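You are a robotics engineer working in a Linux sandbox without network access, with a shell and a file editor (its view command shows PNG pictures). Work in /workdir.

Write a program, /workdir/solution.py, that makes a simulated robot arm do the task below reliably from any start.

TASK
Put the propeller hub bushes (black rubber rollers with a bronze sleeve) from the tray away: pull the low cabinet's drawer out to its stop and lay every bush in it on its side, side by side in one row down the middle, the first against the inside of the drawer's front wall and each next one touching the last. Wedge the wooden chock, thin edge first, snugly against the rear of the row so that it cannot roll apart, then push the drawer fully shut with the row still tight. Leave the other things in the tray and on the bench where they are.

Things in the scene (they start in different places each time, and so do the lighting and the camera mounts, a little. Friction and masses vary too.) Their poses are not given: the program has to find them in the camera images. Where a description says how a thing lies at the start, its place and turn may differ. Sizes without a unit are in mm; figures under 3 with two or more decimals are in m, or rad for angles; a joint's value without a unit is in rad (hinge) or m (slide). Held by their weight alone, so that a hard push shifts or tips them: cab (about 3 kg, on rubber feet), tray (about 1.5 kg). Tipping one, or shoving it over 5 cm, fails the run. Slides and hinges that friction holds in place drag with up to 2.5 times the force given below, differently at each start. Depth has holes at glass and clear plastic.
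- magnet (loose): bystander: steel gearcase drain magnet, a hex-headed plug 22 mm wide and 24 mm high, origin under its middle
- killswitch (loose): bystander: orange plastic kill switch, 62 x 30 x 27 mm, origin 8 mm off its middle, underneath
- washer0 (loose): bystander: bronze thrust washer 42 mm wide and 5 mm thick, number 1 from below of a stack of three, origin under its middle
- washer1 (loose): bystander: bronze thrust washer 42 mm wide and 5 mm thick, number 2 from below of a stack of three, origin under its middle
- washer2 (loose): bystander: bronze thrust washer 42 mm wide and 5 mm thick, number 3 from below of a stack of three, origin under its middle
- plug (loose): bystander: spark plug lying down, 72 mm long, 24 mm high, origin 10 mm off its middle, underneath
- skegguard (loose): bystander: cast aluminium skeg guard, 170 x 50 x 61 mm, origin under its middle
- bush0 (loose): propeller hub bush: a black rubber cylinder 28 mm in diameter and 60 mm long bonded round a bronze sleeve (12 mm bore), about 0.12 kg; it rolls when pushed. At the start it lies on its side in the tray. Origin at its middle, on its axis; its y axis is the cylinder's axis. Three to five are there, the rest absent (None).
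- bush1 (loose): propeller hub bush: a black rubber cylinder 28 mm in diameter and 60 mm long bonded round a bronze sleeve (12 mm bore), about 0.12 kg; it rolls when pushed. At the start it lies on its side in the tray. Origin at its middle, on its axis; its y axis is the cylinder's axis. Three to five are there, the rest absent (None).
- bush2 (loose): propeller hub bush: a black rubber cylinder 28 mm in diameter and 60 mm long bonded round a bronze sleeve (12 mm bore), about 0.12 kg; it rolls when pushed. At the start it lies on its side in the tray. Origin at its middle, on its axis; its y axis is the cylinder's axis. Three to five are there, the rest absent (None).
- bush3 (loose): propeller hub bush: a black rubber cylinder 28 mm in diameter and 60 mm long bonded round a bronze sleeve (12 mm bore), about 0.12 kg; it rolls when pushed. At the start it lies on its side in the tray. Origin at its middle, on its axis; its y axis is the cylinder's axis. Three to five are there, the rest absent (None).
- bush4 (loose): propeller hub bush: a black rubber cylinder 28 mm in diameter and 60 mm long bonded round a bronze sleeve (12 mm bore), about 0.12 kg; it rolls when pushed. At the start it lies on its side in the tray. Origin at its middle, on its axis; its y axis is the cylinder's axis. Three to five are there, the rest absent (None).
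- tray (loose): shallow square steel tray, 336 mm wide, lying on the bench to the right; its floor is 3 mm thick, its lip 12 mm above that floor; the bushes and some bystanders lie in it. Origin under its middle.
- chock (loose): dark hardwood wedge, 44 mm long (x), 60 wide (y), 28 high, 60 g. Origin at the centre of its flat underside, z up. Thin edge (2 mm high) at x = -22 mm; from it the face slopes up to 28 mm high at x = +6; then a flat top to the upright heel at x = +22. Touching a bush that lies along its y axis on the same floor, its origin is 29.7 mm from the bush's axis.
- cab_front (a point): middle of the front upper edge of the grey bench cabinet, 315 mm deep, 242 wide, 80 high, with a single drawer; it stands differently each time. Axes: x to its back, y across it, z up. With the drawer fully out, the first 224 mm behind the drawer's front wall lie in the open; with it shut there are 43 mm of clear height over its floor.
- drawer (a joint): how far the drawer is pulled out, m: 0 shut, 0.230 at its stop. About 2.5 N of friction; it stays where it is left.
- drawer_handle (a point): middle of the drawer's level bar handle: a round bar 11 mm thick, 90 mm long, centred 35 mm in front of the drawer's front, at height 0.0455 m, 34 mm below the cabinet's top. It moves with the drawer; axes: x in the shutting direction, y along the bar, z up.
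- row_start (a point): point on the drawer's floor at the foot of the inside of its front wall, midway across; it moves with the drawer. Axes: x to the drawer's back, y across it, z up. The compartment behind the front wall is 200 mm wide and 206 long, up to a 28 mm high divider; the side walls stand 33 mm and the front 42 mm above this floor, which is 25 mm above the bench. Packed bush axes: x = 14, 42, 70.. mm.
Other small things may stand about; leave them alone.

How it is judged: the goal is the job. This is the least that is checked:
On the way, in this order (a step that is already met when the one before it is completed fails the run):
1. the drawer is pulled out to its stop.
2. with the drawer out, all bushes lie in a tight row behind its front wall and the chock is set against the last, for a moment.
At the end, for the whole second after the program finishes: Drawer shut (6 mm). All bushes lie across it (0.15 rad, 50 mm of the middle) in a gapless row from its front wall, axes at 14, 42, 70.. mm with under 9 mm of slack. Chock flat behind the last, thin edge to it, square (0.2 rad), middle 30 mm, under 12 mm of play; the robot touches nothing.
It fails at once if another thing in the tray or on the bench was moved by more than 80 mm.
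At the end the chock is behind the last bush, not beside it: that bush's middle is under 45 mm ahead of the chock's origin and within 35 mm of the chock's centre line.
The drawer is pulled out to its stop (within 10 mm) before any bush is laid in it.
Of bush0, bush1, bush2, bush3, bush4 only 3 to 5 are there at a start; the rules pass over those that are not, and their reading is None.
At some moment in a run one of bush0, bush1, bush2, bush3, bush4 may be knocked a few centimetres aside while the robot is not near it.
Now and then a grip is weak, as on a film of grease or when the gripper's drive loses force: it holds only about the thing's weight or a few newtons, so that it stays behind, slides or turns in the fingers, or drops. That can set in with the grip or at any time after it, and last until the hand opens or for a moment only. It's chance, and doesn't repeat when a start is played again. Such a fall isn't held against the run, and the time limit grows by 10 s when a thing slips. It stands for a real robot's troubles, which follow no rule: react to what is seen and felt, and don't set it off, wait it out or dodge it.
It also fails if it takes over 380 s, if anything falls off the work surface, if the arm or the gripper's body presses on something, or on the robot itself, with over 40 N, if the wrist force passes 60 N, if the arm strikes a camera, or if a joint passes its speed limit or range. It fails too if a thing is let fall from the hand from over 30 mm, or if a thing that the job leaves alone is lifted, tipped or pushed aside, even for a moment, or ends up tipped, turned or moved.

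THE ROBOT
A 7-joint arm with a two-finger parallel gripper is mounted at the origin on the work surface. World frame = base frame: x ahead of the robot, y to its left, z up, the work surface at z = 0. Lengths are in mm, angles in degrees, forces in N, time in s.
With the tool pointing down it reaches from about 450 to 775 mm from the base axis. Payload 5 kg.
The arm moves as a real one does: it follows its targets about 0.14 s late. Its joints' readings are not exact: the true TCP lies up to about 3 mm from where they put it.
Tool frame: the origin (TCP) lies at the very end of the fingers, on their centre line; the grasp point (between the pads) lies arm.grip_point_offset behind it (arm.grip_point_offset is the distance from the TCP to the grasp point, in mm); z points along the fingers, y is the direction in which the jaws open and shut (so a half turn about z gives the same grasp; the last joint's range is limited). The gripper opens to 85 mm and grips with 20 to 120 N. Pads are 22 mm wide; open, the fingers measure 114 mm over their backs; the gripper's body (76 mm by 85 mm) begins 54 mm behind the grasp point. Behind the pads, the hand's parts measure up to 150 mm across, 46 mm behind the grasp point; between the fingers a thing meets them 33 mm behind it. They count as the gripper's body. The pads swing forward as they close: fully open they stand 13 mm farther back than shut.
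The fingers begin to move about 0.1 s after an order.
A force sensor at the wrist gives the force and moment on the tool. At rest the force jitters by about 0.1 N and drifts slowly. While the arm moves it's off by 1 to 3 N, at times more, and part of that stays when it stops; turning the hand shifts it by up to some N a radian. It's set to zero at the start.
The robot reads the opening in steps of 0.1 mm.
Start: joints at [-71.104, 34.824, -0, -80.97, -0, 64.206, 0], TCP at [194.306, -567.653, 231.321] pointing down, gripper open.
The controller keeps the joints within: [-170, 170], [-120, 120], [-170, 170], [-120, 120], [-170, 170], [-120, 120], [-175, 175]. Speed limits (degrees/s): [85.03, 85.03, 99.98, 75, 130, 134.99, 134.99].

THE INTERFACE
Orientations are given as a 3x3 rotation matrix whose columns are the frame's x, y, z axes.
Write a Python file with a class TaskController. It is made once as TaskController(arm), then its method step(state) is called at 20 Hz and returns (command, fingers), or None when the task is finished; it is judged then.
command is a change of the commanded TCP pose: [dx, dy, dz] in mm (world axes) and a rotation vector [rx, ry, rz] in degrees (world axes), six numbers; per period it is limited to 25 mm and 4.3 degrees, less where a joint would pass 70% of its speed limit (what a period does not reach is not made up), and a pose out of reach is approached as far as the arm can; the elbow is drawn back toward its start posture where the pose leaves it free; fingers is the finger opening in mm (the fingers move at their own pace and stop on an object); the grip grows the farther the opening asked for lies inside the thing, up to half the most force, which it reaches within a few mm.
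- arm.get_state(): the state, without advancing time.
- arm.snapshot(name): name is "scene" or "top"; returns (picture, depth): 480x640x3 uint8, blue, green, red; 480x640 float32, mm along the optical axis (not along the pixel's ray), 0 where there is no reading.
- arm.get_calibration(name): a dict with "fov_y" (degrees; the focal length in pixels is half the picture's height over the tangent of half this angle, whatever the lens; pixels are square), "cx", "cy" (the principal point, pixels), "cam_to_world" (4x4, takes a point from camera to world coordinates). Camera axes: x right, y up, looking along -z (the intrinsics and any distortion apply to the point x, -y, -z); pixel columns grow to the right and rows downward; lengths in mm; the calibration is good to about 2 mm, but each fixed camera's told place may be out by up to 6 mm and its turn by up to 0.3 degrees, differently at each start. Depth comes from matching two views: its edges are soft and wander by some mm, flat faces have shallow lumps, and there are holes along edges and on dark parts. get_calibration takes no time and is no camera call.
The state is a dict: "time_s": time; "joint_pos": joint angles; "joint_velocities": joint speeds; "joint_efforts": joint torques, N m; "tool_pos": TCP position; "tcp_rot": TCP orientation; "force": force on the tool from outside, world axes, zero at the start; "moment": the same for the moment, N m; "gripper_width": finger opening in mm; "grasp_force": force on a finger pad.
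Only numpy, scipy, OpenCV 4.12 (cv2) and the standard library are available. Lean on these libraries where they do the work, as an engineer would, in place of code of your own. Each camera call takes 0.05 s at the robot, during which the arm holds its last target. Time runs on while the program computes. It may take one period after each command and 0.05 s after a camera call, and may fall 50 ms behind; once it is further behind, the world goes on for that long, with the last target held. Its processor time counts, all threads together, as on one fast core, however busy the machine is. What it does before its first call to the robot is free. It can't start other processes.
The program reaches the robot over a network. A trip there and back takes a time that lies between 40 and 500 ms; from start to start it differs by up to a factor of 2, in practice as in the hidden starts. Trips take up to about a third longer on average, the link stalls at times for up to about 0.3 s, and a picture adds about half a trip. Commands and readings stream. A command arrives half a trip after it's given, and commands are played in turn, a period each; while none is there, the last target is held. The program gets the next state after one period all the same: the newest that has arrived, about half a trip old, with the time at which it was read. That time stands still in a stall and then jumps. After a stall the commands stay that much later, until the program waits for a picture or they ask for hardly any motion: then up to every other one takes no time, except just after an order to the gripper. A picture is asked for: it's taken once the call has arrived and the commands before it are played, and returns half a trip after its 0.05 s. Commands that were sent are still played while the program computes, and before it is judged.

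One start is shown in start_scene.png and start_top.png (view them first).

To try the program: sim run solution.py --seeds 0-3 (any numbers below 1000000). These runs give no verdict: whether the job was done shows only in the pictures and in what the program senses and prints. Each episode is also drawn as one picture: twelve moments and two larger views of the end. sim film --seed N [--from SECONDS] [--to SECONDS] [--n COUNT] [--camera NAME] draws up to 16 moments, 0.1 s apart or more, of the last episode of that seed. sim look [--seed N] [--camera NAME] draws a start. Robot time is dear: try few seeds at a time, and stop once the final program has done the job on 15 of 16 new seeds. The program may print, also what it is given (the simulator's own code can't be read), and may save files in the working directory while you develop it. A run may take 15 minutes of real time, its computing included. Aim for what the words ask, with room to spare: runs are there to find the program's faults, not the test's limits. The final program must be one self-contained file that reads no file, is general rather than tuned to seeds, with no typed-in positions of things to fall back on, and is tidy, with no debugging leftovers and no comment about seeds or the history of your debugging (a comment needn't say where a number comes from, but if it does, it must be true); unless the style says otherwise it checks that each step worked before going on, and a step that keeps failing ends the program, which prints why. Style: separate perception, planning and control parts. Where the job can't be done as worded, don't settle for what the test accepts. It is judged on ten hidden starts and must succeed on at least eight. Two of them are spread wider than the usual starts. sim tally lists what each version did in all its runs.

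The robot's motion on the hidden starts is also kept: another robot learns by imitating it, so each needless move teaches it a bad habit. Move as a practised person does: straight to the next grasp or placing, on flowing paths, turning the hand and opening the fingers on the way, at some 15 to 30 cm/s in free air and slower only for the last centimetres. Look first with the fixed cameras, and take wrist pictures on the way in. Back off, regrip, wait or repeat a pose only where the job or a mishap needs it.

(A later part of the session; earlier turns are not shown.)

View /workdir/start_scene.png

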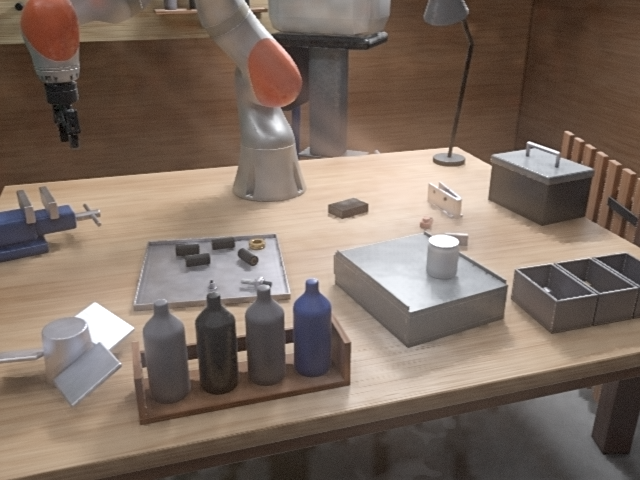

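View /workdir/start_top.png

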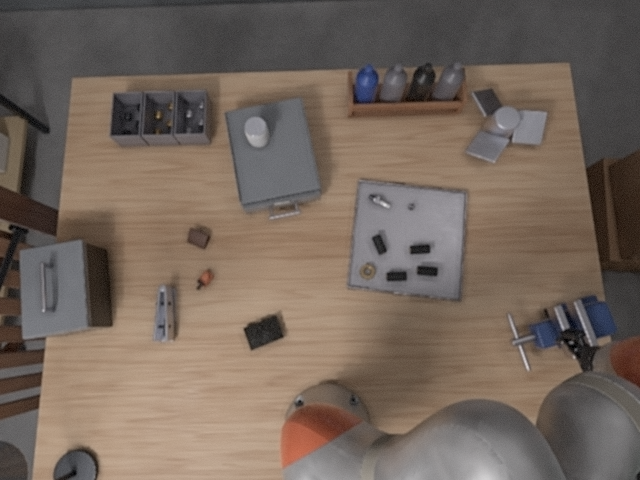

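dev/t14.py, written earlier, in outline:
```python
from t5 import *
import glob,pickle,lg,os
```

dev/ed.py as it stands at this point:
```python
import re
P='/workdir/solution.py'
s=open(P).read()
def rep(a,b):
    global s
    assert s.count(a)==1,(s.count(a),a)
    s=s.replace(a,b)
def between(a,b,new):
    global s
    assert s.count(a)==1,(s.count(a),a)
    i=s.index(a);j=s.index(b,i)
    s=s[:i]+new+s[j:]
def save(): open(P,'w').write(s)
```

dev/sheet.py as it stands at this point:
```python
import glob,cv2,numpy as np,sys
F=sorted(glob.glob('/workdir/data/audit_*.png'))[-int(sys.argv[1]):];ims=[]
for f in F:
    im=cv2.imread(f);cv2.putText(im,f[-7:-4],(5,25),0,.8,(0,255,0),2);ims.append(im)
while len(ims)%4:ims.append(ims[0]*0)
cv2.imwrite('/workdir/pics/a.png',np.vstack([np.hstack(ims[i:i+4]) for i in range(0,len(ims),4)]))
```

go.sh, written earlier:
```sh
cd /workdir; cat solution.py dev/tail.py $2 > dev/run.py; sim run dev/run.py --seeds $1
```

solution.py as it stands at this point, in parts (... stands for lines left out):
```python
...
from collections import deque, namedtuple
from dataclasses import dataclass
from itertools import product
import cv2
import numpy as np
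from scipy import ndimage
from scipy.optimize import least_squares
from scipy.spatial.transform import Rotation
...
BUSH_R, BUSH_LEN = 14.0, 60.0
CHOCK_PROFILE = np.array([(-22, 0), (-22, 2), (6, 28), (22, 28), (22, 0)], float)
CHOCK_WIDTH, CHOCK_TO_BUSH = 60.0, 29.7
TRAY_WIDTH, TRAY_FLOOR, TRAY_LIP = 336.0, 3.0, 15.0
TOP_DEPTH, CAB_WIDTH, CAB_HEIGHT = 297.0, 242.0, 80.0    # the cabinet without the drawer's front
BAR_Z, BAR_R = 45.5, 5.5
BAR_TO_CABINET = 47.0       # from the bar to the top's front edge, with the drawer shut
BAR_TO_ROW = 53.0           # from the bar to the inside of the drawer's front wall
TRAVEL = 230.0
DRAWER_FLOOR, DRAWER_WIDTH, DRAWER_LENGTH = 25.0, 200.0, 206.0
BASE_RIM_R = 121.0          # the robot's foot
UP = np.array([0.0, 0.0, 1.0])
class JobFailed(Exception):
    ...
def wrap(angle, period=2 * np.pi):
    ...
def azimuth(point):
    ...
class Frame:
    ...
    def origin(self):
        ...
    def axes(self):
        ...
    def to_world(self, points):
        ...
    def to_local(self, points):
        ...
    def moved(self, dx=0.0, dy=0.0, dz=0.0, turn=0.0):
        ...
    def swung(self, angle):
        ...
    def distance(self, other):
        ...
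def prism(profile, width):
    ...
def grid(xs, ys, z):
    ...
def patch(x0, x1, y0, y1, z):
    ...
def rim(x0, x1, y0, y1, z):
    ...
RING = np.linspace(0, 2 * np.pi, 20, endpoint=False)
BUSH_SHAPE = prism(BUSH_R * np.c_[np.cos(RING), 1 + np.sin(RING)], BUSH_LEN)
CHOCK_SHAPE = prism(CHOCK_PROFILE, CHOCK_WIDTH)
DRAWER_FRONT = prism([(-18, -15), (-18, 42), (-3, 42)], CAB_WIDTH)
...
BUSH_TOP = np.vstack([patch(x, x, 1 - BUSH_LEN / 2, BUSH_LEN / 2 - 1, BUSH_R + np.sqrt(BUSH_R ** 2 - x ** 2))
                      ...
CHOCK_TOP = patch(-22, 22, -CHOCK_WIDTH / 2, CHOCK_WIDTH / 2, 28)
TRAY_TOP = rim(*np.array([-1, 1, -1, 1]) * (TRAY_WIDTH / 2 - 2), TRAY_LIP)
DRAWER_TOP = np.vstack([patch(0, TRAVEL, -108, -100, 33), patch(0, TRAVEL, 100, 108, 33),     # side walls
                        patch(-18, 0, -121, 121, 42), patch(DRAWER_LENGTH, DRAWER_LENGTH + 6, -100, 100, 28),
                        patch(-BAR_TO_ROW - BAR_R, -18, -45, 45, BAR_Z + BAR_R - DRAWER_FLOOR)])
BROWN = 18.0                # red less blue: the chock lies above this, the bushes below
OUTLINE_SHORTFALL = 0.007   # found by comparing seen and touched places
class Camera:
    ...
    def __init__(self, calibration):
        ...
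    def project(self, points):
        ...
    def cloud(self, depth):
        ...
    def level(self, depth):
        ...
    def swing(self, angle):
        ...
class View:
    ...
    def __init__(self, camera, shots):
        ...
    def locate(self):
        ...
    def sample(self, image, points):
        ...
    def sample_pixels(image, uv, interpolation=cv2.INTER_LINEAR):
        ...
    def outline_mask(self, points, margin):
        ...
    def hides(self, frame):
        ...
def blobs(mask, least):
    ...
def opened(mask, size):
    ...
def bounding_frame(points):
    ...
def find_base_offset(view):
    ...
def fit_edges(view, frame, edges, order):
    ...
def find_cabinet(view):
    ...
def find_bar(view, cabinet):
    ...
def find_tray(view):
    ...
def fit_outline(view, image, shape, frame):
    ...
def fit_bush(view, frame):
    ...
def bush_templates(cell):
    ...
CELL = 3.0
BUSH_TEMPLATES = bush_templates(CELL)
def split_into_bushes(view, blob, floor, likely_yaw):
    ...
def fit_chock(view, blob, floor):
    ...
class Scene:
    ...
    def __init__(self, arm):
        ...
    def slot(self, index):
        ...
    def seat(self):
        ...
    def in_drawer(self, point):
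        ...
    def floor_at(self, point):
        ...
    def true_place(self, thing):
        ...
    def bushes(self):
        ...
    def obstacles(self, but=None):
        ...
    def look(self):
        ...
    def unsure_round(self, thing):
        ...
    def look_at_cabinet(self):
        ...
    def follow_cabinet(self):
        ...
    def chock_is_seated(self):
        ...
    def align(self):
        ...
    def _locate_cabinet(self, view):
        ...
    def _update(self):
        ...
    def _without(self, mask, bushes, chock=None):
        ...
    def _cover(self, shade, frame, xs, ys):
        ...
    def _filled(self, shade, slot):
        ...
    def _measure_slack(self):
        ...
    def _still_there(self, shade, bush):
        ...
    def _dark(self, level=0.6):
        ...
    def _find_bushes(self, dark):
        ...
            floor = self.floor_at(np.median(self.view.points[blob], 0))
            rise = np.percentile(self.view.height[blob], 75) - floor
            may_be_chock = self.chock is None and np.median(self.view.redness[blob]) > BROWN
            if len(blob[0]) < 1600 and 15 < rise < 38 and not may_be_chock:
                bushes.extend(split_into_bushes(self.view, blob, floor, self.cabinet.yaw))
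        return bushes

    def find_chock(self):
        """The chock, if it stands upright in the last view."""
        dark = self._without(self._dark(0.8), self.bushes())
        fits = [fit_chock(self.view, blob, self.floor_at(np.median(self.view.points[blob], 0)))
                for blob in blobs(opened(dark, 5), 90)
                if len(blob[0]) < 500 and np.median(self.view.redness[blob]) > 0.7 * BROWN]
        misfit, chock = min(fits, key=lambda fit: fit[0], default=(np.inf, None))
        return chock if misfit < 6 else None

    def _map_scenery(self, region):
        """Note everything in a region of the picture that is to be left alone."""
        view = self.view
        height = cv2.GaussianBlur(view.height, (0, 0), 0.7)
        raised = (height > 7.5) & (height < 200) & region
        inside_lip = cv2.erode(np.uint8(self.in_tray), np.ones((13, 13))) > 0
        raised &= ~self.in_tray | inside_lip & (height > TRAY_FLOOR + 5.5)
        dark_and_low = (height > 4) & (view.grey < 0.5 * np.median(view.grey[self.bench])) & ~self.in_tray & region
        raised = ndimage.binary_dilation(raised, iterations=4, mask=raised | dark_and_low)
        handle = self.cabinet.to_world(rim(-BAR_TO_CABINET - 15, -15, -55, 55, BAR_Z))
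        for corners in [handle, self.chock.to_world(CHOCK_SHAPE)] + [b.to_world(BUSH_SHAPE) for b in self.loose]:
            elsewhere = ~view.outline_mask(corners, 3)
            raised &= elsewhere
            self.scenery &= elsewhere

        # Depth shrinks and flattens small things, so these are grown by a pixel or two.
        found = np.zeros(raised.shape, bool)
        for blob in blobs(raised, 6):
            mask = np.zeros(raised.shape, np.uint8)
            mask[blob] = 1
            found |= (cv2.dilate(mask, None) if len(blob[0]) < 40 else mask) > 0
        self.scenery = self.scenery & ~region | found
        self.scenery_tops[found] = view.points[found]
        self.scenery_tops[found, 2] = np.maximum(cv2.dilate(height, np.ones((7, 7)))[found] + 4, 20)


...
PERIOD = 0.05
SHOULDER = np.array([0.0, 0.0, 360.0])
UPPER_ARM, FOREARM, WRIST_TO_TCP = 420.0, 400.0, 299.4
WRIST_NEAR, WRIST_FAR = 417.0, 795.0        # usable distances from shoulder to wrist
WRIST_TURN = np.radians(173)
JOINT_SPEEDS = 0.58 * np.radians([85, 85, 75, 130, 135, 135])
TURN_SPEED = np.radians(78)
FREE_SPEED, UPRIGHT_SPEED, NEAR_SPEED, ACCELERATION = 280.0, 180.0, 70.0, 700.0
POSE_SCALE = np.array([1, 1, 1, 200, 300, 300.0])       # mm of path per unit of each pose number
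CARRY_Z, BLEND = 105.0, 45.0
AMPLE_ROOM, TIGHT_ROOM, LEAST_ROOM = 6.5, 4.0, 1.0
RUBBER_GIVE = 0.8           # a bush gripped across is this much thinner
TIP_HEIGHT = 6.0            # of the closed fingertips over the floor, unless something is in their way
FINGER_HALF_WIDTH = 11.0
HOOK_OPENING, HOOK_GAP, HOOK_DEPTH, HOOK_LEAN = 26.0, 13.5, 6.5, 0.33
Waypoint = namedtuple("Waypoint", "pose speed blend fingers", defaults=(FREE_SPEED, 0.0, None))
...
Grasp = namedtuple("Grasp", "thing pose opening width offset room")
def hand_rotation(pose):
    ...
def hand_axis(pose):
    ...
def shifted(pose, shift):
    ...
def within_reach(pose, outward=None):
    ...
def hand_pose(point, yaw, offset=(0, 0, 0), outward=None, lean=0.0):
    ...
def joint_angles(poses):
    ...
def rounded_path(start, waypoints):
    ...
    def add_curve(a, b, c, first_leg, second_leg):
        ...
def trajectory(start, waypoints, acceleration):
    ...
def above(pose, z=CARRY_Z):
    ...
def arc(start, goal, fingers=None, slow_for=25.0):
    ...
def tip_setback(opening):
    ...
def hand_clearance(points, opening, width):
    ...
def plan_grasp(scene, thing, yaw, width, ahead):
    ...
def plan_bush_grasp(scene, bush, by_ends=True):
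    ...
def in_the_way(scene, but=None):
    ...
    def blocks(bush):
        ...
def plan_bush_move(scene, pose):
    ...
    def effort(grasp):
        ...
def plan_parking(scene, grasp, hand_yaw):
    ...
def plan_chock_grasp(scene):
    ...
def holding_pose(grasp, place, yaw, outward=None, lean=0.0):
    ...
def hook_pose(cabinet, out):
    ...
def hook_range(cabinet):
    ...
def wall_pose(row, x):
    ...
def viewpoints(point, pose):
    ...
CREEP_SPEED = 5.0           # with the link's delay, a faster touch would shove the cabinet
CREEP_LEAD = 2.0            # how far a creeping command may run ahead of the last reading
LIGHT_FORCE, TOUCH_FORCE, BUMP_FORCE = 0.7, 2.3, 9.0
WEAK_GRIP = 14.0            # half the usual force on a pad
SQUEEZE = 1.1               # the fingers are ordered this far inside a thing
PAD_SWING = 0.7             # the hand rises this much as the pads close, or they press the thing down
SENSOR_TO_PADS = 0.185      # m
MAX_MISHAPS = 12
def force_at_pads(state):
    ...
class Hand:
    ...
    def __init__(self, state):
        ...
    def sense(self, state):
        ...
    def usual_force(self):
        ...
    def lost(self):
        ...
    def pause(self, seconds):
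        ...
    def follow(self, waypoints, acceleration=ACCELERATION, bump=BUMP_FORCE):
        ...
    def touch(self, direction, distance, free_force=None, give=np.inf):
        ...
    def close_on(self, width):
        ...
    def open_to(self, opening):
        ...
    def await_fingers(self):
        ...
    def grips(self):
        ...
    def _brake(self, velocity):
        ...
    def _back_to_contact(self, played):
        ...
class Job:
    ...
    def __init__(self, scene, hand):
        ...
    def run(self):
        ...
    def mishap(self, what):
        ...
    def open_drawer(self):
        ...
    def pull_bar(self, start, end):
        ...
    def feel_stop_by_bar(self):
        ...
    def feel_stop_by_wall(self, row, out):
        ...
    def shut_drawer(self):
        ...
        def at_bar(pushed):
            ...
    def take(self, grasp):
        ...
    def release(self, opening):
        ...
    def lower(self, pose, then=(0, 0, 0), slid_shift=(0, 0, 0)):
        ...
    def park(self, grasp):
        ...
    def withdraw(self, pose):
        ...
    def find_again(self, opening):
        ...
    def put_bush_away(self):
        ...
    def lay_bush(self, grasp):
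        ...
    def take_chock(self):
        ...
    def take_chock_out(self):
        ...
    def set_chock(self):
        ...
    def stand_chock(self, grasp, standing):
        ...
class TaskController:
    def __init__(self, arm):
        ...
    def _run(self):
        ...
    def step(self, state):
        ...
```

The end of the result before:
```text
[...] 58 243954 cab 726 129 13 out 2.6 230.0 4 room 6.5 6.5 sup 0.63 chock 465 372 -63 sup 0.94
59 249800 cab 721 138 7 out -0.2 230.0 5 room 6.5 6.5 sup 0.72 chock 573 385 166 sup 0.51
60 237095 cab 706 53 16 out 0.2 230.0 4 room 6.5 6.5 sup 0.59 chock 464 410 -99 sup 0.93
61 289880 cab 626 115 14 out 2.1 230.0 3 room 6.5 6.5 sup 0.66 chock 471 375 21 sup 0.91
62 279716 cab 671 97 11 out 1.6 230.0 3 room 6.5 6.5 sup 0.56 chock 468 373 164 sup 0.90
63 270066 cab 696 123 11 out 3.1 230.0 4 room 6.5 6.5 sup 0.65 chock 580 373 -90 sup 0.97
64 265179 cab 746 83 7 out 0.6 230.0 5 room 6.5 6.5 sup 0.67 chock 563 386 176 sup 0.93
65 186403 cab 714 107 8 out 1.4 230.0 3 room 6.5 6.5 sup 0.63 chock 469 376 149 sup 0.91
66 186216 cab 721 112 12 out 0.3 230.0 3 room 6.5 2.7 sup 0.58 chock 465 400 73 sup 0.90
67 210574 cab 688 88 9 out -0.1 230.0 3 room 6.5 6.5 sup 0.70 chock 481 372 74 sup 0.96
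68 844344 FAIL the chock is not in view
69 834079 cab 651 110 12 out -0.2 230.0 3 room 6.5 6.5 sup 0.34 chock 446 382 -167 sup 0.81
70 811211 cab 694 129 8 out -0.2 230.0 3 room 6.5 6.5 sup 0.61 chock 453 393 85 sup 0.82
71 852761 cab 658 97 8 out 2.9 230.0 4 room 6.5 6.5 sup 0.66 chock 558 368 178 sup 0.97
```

```bash
cd /workdir/dev; cat > t15.py <<'EOF'
from t14 import *
ims=[]
for i,(k,d) in enumerate(starts()):
    if i not in (17,31,68,26,27,66,49,59): continue
    sc=Scene.__new__(Scene)
    try: sc.__init__(A(d))
    except JobFailed as e: pass
    sc.scenery[:]=False;v=sc.view;print(i)
    for lv in (.8,9):
      dark=sc._without(sc._dark(lv),sc.bushes())
      for blob in blobs(opened(dark,5),40):
        p=np.median(v.points[blob],0)
        if p[0]>380 and 300<p[1]<520: 
            f=fit_chock(v,blob,0);print('  ',lv,len(blob[0]),p.round(),np.median(v.redness[blob]).round(1),np.median(v.grey[blob]).round(),round(f[0],1),f[1] and (round(f[1].x,1),round(f[1].y,1),round(np.degrees(f[1].yaw))))
    im=np.uint8(np.mean([x[0] for x in d['top']],0))[170:310,120:240];ims.append(cv2.resize(im,None,fx=4,fy=4,interpolation=cv2.INTER_CUBIC))
cv2.imwrite('../pics/a.png',np.vstack([np.hstack(ims[:4]),np.hstack(ims[4:])]))
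EOF
python3 t15.py
```

View /workdir/pics/a.png

```text
17
   9 124 [566. 375.  18.] 75.8 128.0 14.1 (np.float64(574.3), np.float64(364.4), 107)
   9 267 [484. 390.  23.] 27.3 103.0 2.0 (np.float64(478.3), np.float64(391.7), -10)
26
   0.8 265 [426. 444.  22.] 24.0 48.0 2.2 (np.float64(424.4), np.float64(440.6), 93)
   9 130 [488. 430.  19.] 64.0 103.0 9.1 (np.float64(480.6), np.float64(432.3), 34)
   9 274 [427. 444.  22.] 24.3 48.0 2.3 (np.float64(424.5), np.float64(440.6), 93)
27
   0.8 257 [434. 474.  22.] 33.0 67.0 2.6 (np.float64(436.4), np.float64(472.5), 110)
   9 274 [437. 475.  21.] 33.0 67.0 2.7 (np.float64(436.4), np.float64(472.6), 110)
31
   9 158 [573. 383.  19.] 72.8 123.0 inf None
   9 271 [461. 368.  23.] 31.7 111.0 1.5 (np.float64(456.9), np.float64(372.0), -34)
49
   0.8 197 [570. 406.  24.] 27.0 60.0 1.8 (np.float64(577.1), np.float64(406.4), 166)
   9 211 [570. 407.  23.] 27.0 61.0 1.9 (np.float64(577.2), np.float64(406.6), 166)
   9 142 [424. 394.  19.] 69.3 113.0 9.3 (np.float64(415.2), np.float64(395.7), 21)
59
   0.8 198 [566. 382.  23.] 30.3 70.0 2.2 (np.float64(572.5), np.float64(385.0), 166)
   9 218 [565. 384.  22.] 30.7 70.0 2.2 (np.float64(572.7), np.float64(385.0), 166)
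   9 169 [468. 355.  19.] 67.0 113.0 7.7 (np.float64(476.4), np.float64(350.8), 99)
66
   0.8 259 [469. 401.  22.] 33.0 65.0 2.2 (np.float64(464.9), np.float64(399.6), 73)
   9 135 [574. 424.  19.] 73.7 113.0 inf None
   9 277 [471. 403.  21.] 33.3 65.0 2.1 (np.float64(464.9), np.float64(399.6), 73)
68
   0.8 79 [583. 395.  18.] 30.0 80.0 2.3 (np.float64(581.0), np.float64(389.9), -44)
   0.8 44 [482. 402.  19.] 36.5 80.0 inf None
   9 209 [586. 387.  21.] 25.3 91.0 2.3 (np.float64(581.1), np.float64(389.9), -44)
   9 143 [487. 415.  21.] 57.7 99.0 9.7 (np.float64(488.6), np.float64(410.9), 155)
```

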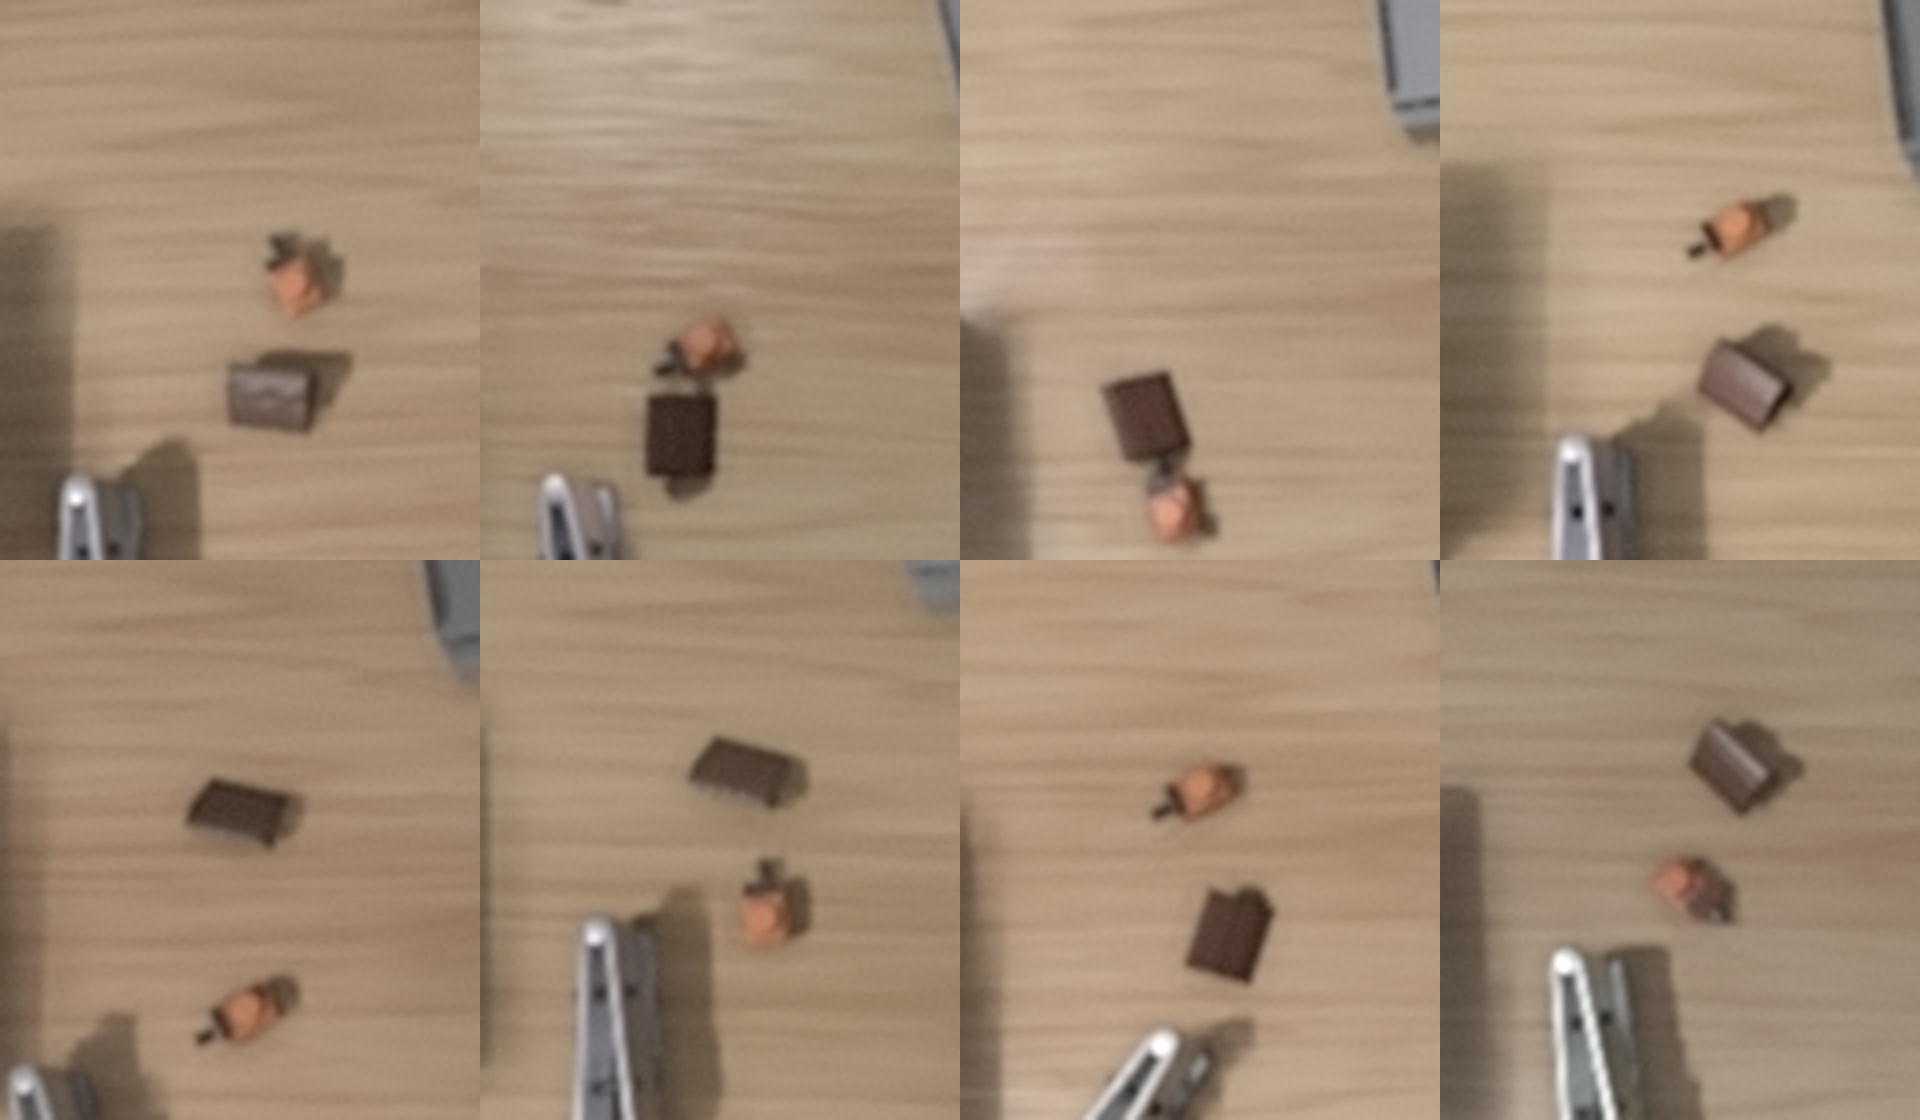

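```bash
cd /workdir/dev; cat > e26.py <<'EOF'
from ed import *
between('''    def find_chock(self):''','''    def _map_scenery''','''    def find_chock(self):
        """The chock, if it stands upright in the last view.  In a glare it is not dark, and only its shape tells."""
        fits = []
        for level in (0.8, np.inf):
            mask = opened(self._without(self._dark(level), self.bushes()), 5)
            fits += [fit_chock(self.view, blob, self.floor_at(np.median(self.view.points[blob], 0)))
                     for blob in blobs(mask, 90) if len(blob[0]) < 500 and np.median(self.view.redness[blob]) > 10]
            misfit, chock = min(fits, key=lambda fit: fit[0], default=(np.inf, None))
            if misfit < 3:
                break
        return chock if misfit < 6 else None

''')
save()
EOF
python3 e26.py; python3 t14.py > t14.out; grep -c FAIL t14.out; sed -n '18p;32p;69p' t14.out; grep -B3 -e 3738_310 -e 17436_37 -e 8317_603 -e 20973_30 dump2.out | grep seed
cat > t16.py <<'EOF'
from t14 import *
ims=[]
for i,(k,d) in enumerate(starts()):
    if i not in (17,26,27,66): continue
    sc=Scene(A(d));v=sc.view;sc.row=sc.cabinet.moved(-47-230+53,dz=25);g=plan_chock_grasp(sc);c=sc.chock
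    print(i,g.room,g.opening,g.offset,c.to_local(g.pose[:3]))
    xs=np.arange(-80,80,.33);P=c.to_world(grid(xs,xs,20));px=lambda p:(int((p[1]+80)/.33),int((p[0]+80)/.33))
    im=v.sample(np.uint8(np.mean([x[0] for x in d['top']],0)),P);h=cv2.applyColorMap(np.uint8(v.sample(v.points[...,2].copy(),P).clip(0,32)*7.9),cv2.COLORMAP_JET)
    o=c.to_local(g.pose[:3])
    for I in im,h:
        for p in c.to_local(sc.scenery_tops[sc.scenery]):
            if abs(p[:2]).max()<80: cv2.circle(I,px(p),1,(255,255,255),-1)
        for s in(1,-1): cv2.rectangle(I,px((o[0]-11,o[1]+s*g.opening/2)),px((o[0]+11,o[1]+s*(g.opening/2+11))),(0,255,0))
        cv2.rectangle(I,px((-22,-30)),px((22,30)),(255,255,0))
    ims.append(np.vstack([im,h]))
cv2.imwrite('../pics/a.png',np.hstack(ims))
EOF
python3 t16.py
```

View /workdir/pics/a.png

```text
0
17 8317_603 cab 682 65 15 out -0.2 230.0 4 room 6.5 6.5 sup 0.78 chock 478 392 -10 sup 0.78
31 20973_30 cab 634 126 9 out -0.6 230.0 5 room 6.5 6.5 sup 0.73 chock 457 372 -34 sup 0.79
68 844344 cab 686 89 9 out -0.3 230.0 3 room 6.5 6.5 sup 0.71 chock 581 390 -44 sup 0.72
seed 317: ran (1.91 s)
seed 326: ran (1.97 s)
seed 327: ran (2.25 s)
seed 331: ran (1.98 s)
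17 6.5 76.0 [ -6.           0.         -13.18704576] [6.89825967 2.81868213 0.81295424]
26 1.5 66.0 [-6.          0.         -9.18704576] [8.9645543  0.55732633 4.81295424]
27 3 72.0 [-6.          0.         -9.18704576] [ 8.72934847 -5.04660901  4.81295424]
66 2.7140320060333494 72.0 [ -6.           0.         -13.18704576] [ 8.89015043 -3.26824275  0.81295424]
```

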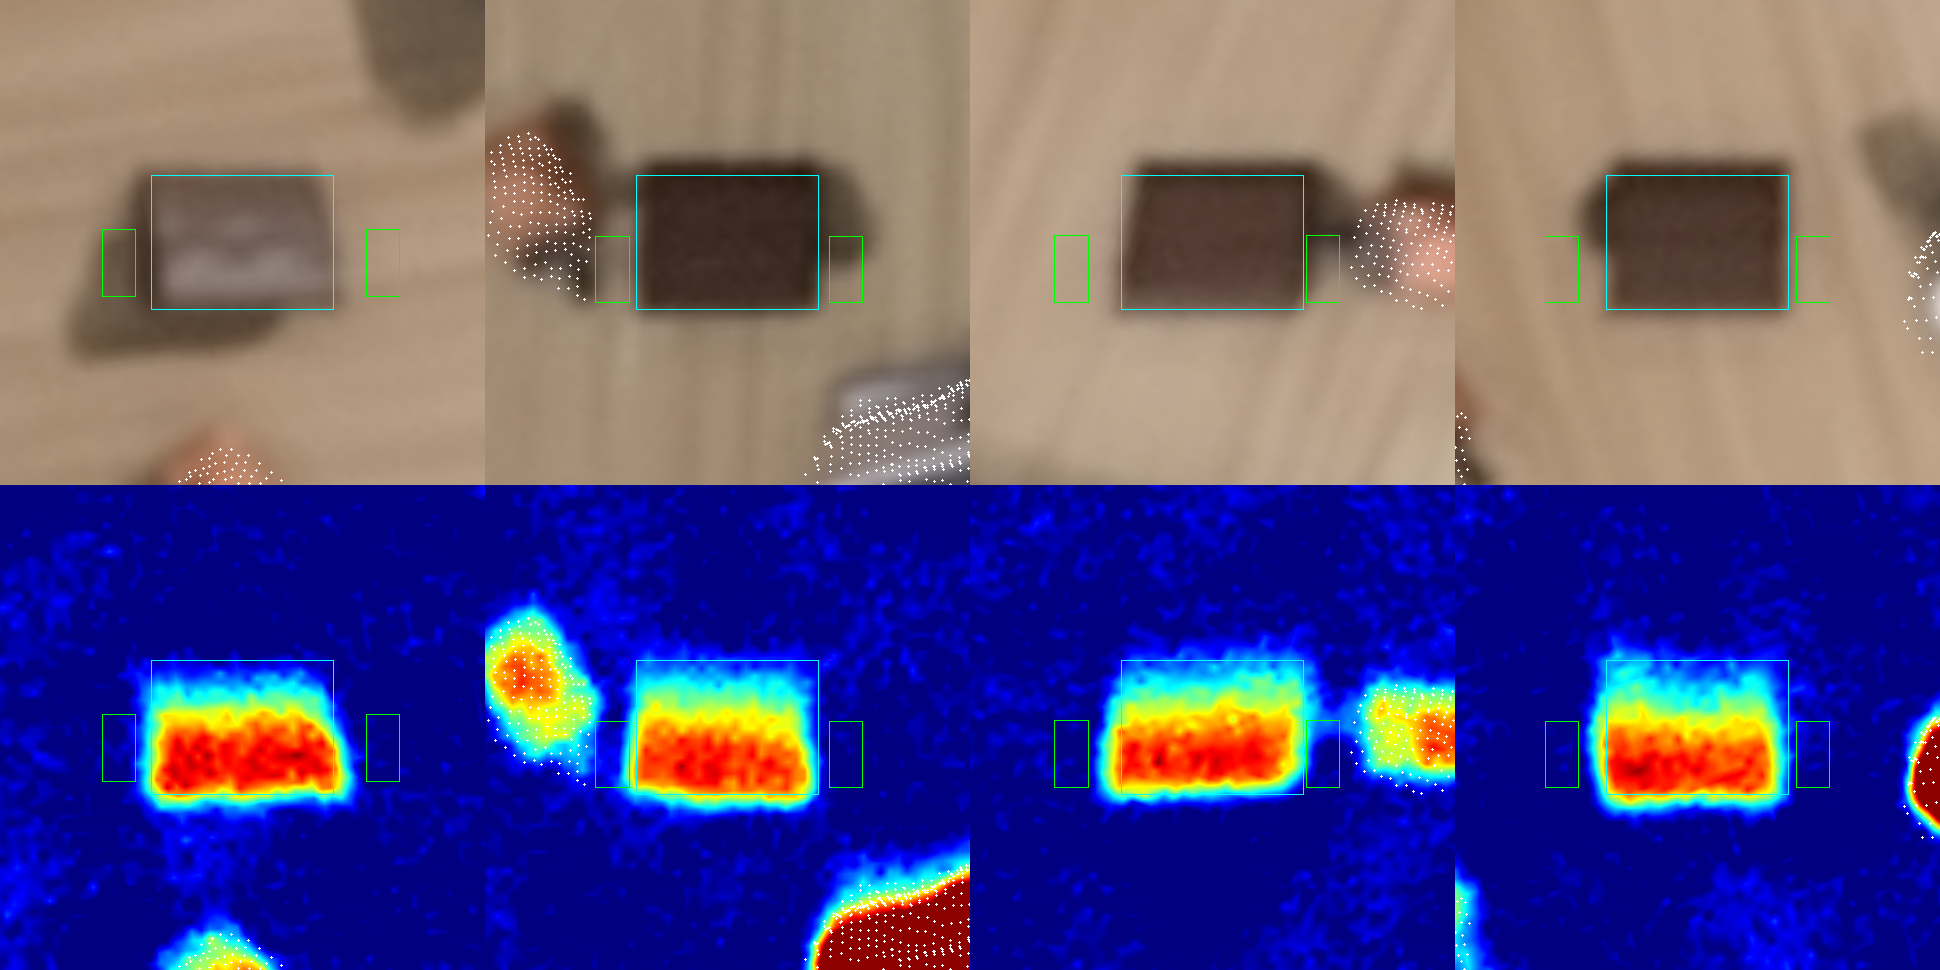

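```bash
cd /workdir/dev; bash go.sh 326,327,317,206 dev/audit.py; python3 sheet.py 4; sim tally | tail -3
```

View /workdir/pics/a.png

```text
seed 326: ran (72.76 s, 0.23 s of it while the program computed)
  peaks (forces smoothed over 0.04 s; joint_speed as a share of its limit): {'wrist_N': 18.32, 'joint_speed': 0.48}
  printed:
    454955; bar 1.7; 7s out 6.5; n 3 cab 660 106 dx -1.1; 15s out 1.4;(e4.6) align 0.14 deg; 22s out MISS 7.5;24.1 s: a bush was not felt to touch firmly; the next picture of the row decides
    (e-1.5) 31s out 2.0;(e4.0) 35s down 5.1;37.0 s: missed the chock
     42s down MISS 22.0; 50s down 2.4; 51s out 1.8; 58s in 4.9; T=60 F=0.1; AUDIT laid 3 chock (array([3.2, 0.3]), np.float64(0.3))
    Done: 3 bushes laid and chocked, drawer shut.
     peaks [12, 8, 1, 9, 10, 0, 17, 4, 16]
seed 327: ran (80.63 s, 0.14 s of it while the program computed)
  peaks (forces smoothed over 0.04 s; joint_speed as a share of its limit): {'wrist_N': 22.05, 'joint_speed': 0.56}
  printed:
    449108; bar -2.0; 7s out 8.7; n 4 cab 669 161 dx -3.3; 17s out 3.3; look5 laid 1 loose 3 -> 3 [0.0, 10.9, 56.7] []
    (e2.7) align 0.12 deg; 26s out 2.8;(e3.2) 35s out 2.4;(e3.6) 45s out 5.3;(e0.7) 50s down MISS 21.0; 58s down 2.4; 59s out -1.0; 65s in 4.5; T=67 F=0.2; AUDIT laid 4 chock (array([3.5, 0.1]), np.float64(0.2))
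    Done: 4 bushes laid and chocked, drawer shut.
     peaks [7, 10, 9, 10, 9, 1, 23, 4, 17]
seed 317: ran (84.92 s, 0.19 s of it while the program computed)
  peaks (forces smoothed over 0.04 s; joint_speed as a share of its limit): {'wrist_N': 18.17, 'joint_speed': 0.55}
  printed:
    456544; bar 0.2; 6s out 6.8; n 4 cab 682 65 dx -1.4;12.6 s: a bush slipped from the fingers
     look5 laid 0 loose 3 -> 4 [0.0, 0.0, 0.0, 70.7] []
     18s down MISS 23.5; 25s out 3.5;(e2.5) align -0.04 deg;30.8 s: a bush slipped from the fingers
     look10 laid 1 loose 2 -> 3 [0.0, 0.0, 69.9] []
     39s out 4.1;(e1.9) 46s out 4.1;(e1.9) 55s out 4.7;(e1.3) 63s down 2.0; 64s out 2.9; 71s in 4.7; T=72 F=0.1; AUDIT laid 4 chock (array([ 3.6, -0.6]), np.float64(0.3))
    Done: 4 bushes laid and chocked, drawer shut.
     peaks [9, 9, 15, 9, 8, 7, 19, 4, 13]
seed 206: ran (61.21 s, 0.17 s of it while the program computed)
  peaks (forces smoothed over 0.04 s; joint_speed as a share of its limit): {'wrist_N': 19.21, 'joint_speed': 0.54}
  printed:
    452185; bar 0.8; 6s out 6.7; n 3 cab 686 89 dx -1.3; 15s out 2.4;(e3.6) align -0.03 deg; 22s out MISS 6.5;23.5 s: a bush was not felt to touch firmly; the next picture of the row decides
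    (e-0.5) 30s out MISS 8.7;32.2 s: a bush was not felt to touch firmly; the next picture of the row decides
    (e-2.7) 38s down 2.3; 40s out 5.9; 47s in 4.5; T=49 F=0.1; AUDIT laid 3 chock (array([2.6, 0.8]), np.float64(-0.6))
    Done: 3 bushes laid and chocked, drawer shut.
     peaks [10, 9, 1, 1, 17, 3, 15]
seed 206 drawn, picture: /workdir/pics/film_99_206.png
seed 317 drawn, picture: /workdir/pics/film_99_317.png
seed 326 drawn, picture: /workdir/pics/film_99_326.png
seed 327 drawn, picture: /workdir/pics/film_99_327.png
4 run
version 16, dev/dump2.py: 40 runs, on seeds 300-339; peak wrist force 0 N, highest fall 0 mm, largest shift of a thing to be left alone 0 mm
version 17, dev/run.py: 4 runs, on seeds 206,317,326-327; peak wrist force 22 N, highest fall 0 mm, largest shift of a thing to be left alone 0 mm
The program as it stands hasn't run.
```

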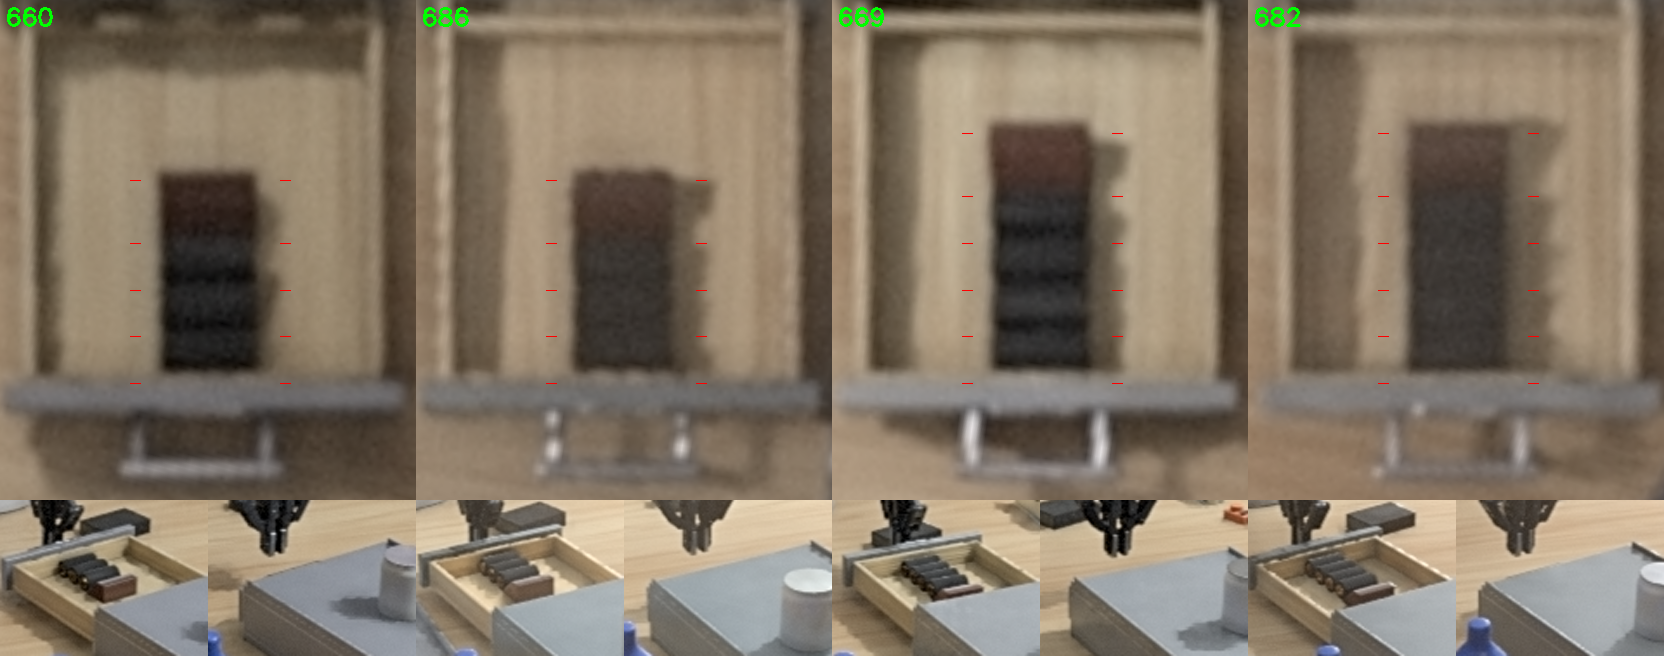

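View /workdir/pics/s0.png

View /workdir/pics/s1.png

```bash
cd /workdir/dev; cat > t17.py <<'EOF'
from t14 import *
R=[]
for i,(k,d) in enumerate(starts()):
    sc=Scene(A(d));v=sc.view;bg=np.median(v.grey[sc.bench])
    P=[b.to_world(grid(range(-9,10,2),range(-24,25,2),14)) for b in sc.loose]
    g=max(np.percentile(v.sample(v.grey,p),90) for p in P)/bg;r=max(np.median(v.sample(v.redness,p)) for p in P)
    w=np.percentile(v.sample(cv2.blur(v.warmth,(3,3)),sc.tray.to_world(grid(range(-160,161,5),range(-160,161,5),3))),85)
    wb=np.percentile(v.sample(cv2.blur(v.warmth,(3,3)),sc.tray.to_world(rim(-185,185,-185,185,0))[None]),15)
    R.append((g,r,w,wb,np.median(v.sample(v.redness,sc.chock.to_world(grid(range(-10,18,2),range(-24,25,2),20))))))
R=np.array(R);print('bush grey (<.6), bush red(<18), tray warmth(<.055), bench warmth(>.055), chock red');print(np.sort(R,0)[[0,1,2,len(R)//2,-3,-2,-1]].round(3))
EOF
python3 t17.py
```

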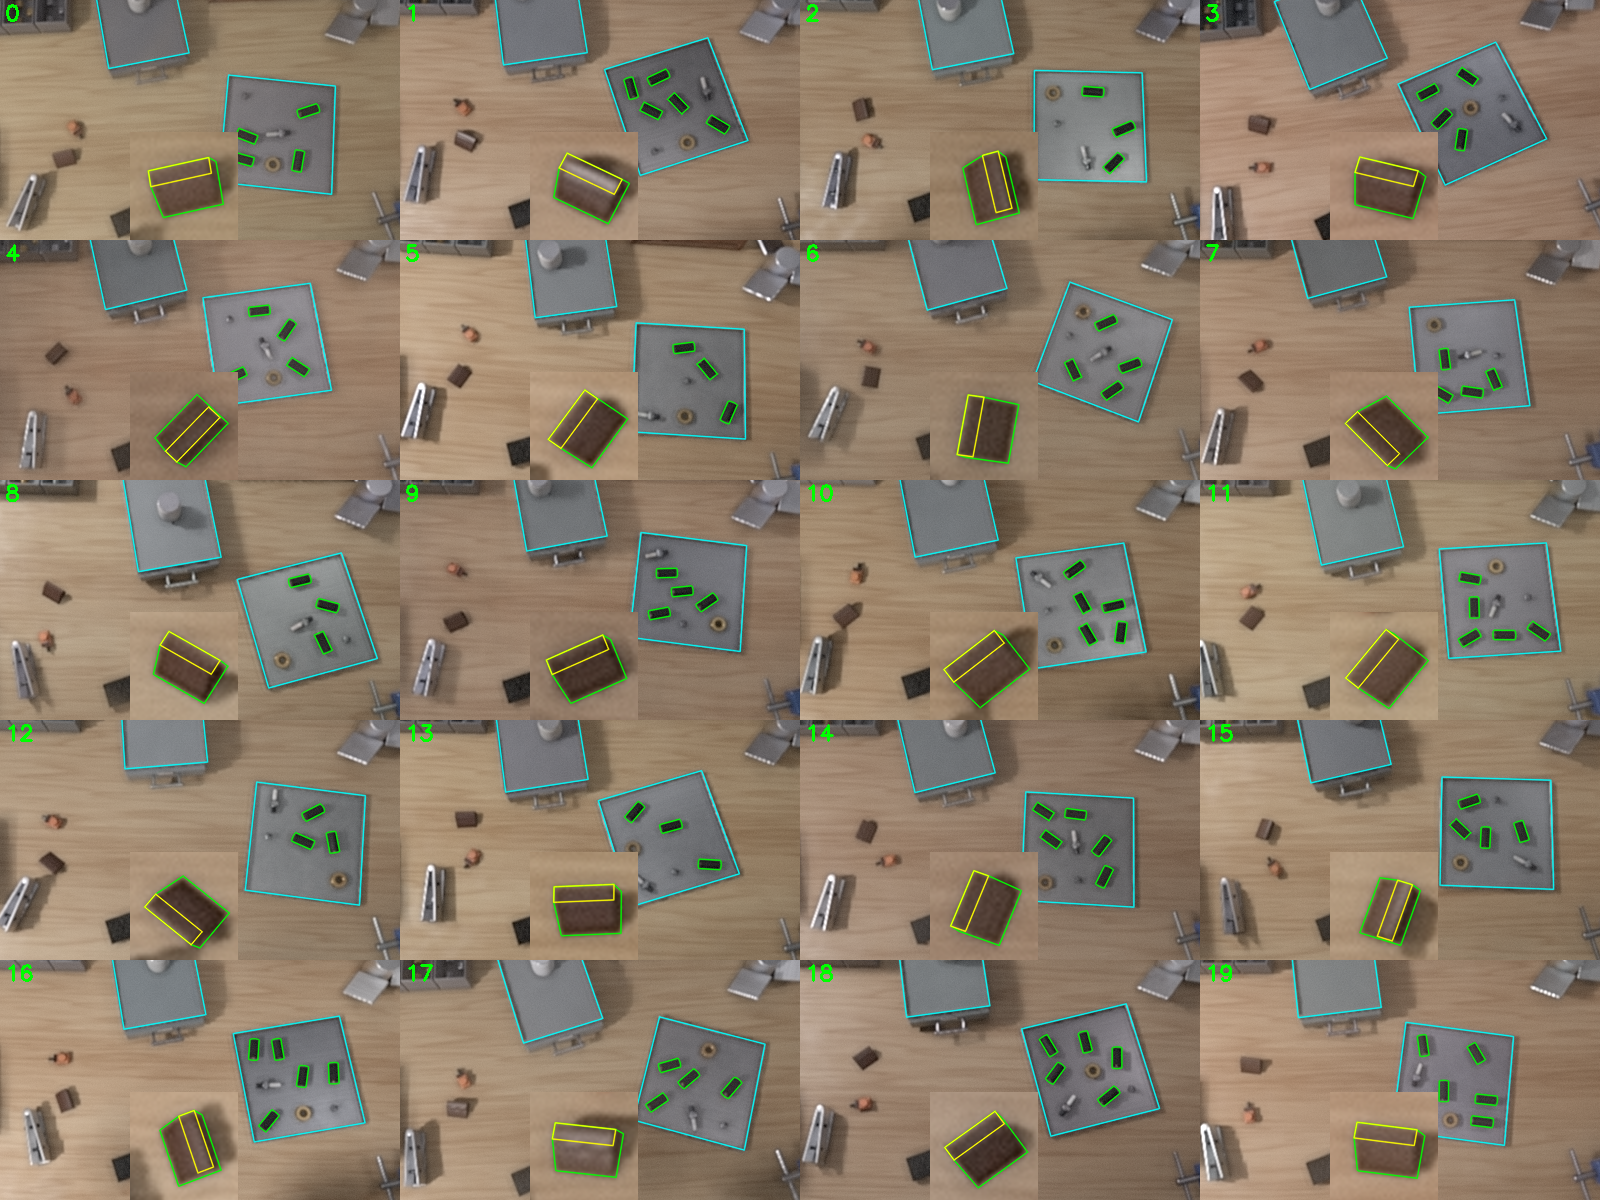

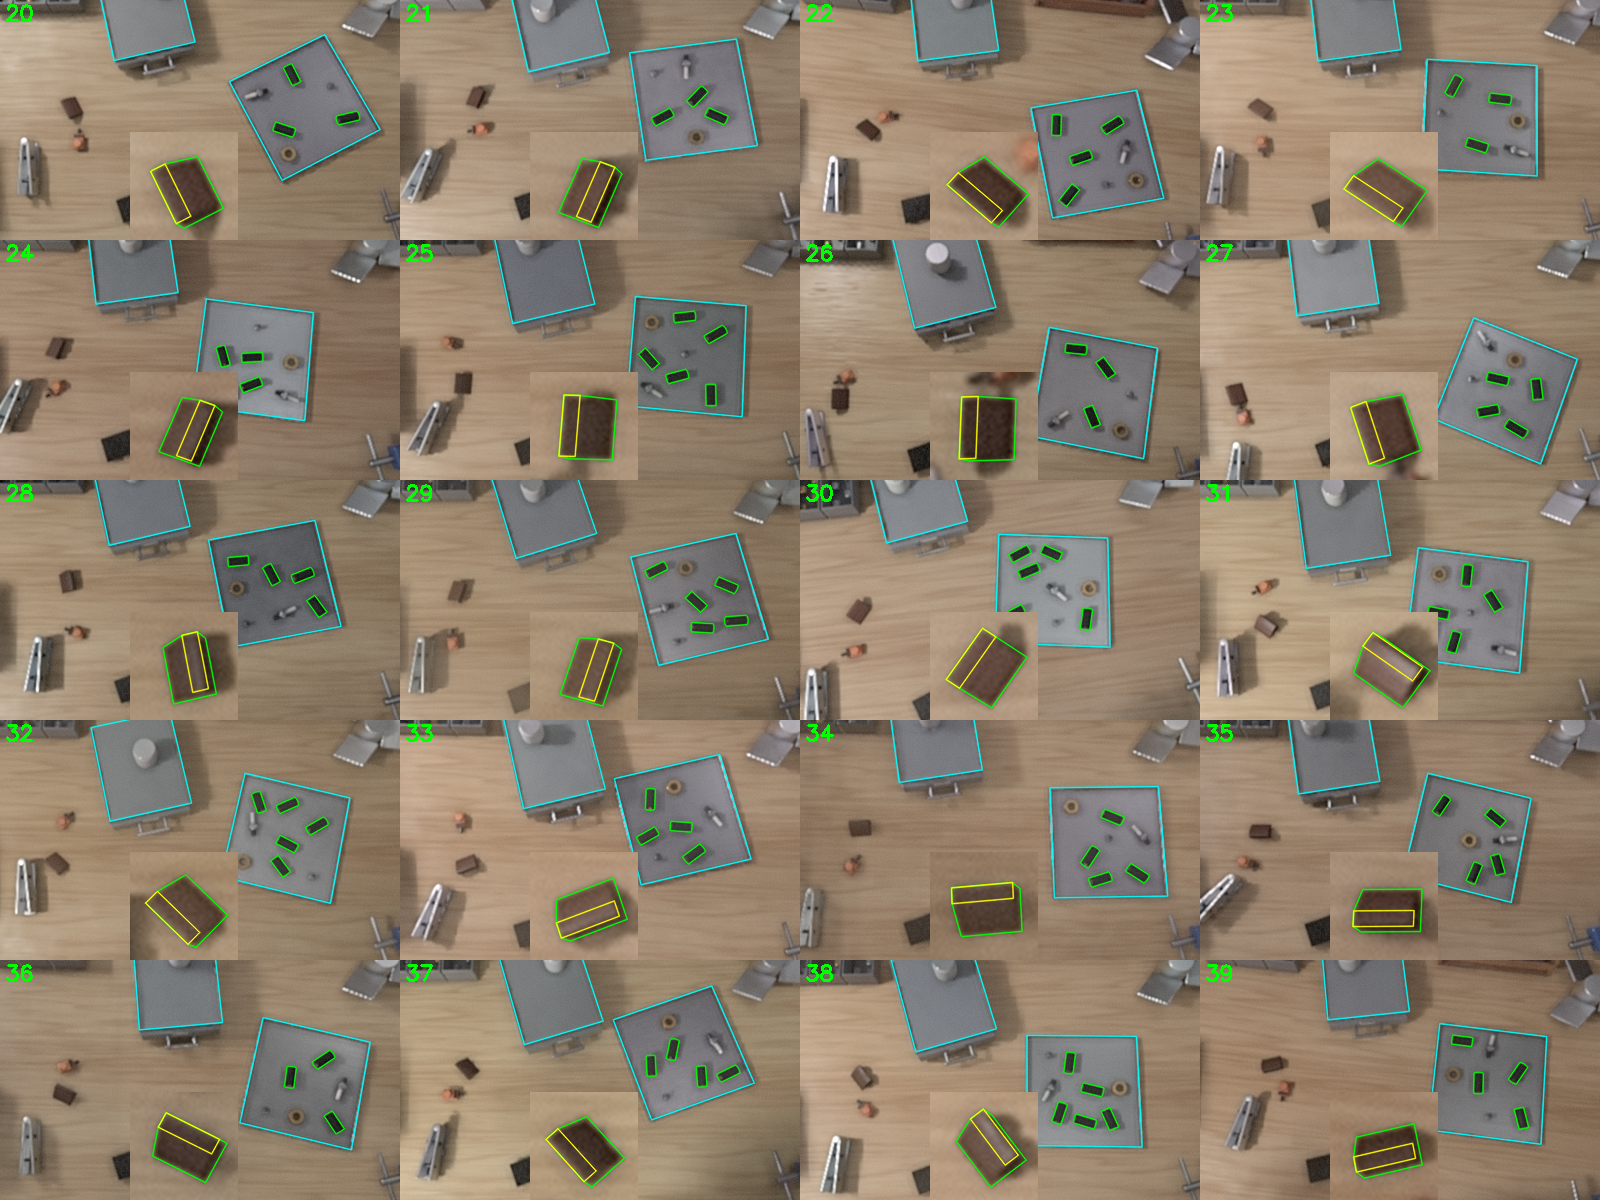

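```text
bush grey (<.6), bush red(<18), tray warmth(<.055), bench warmth(>.055), chock red
[[ 0.262 -0.92  -0.018  0.097 19.401]
 [ 0.263 -0.666 -0.016  0.098 21.044]
 [ 0.277 -0.521 -0.014  0.098 21.832]
 [ 0.393  0.678  0.     0.111 29.104]
 [ 0.539  6.75   0.015  0.125 37.09 ]
 [ 0.558  7.     0.018  0.125 38.1  ]
 [ 0.595  7.042  0.019  0.125 38.787]]
```

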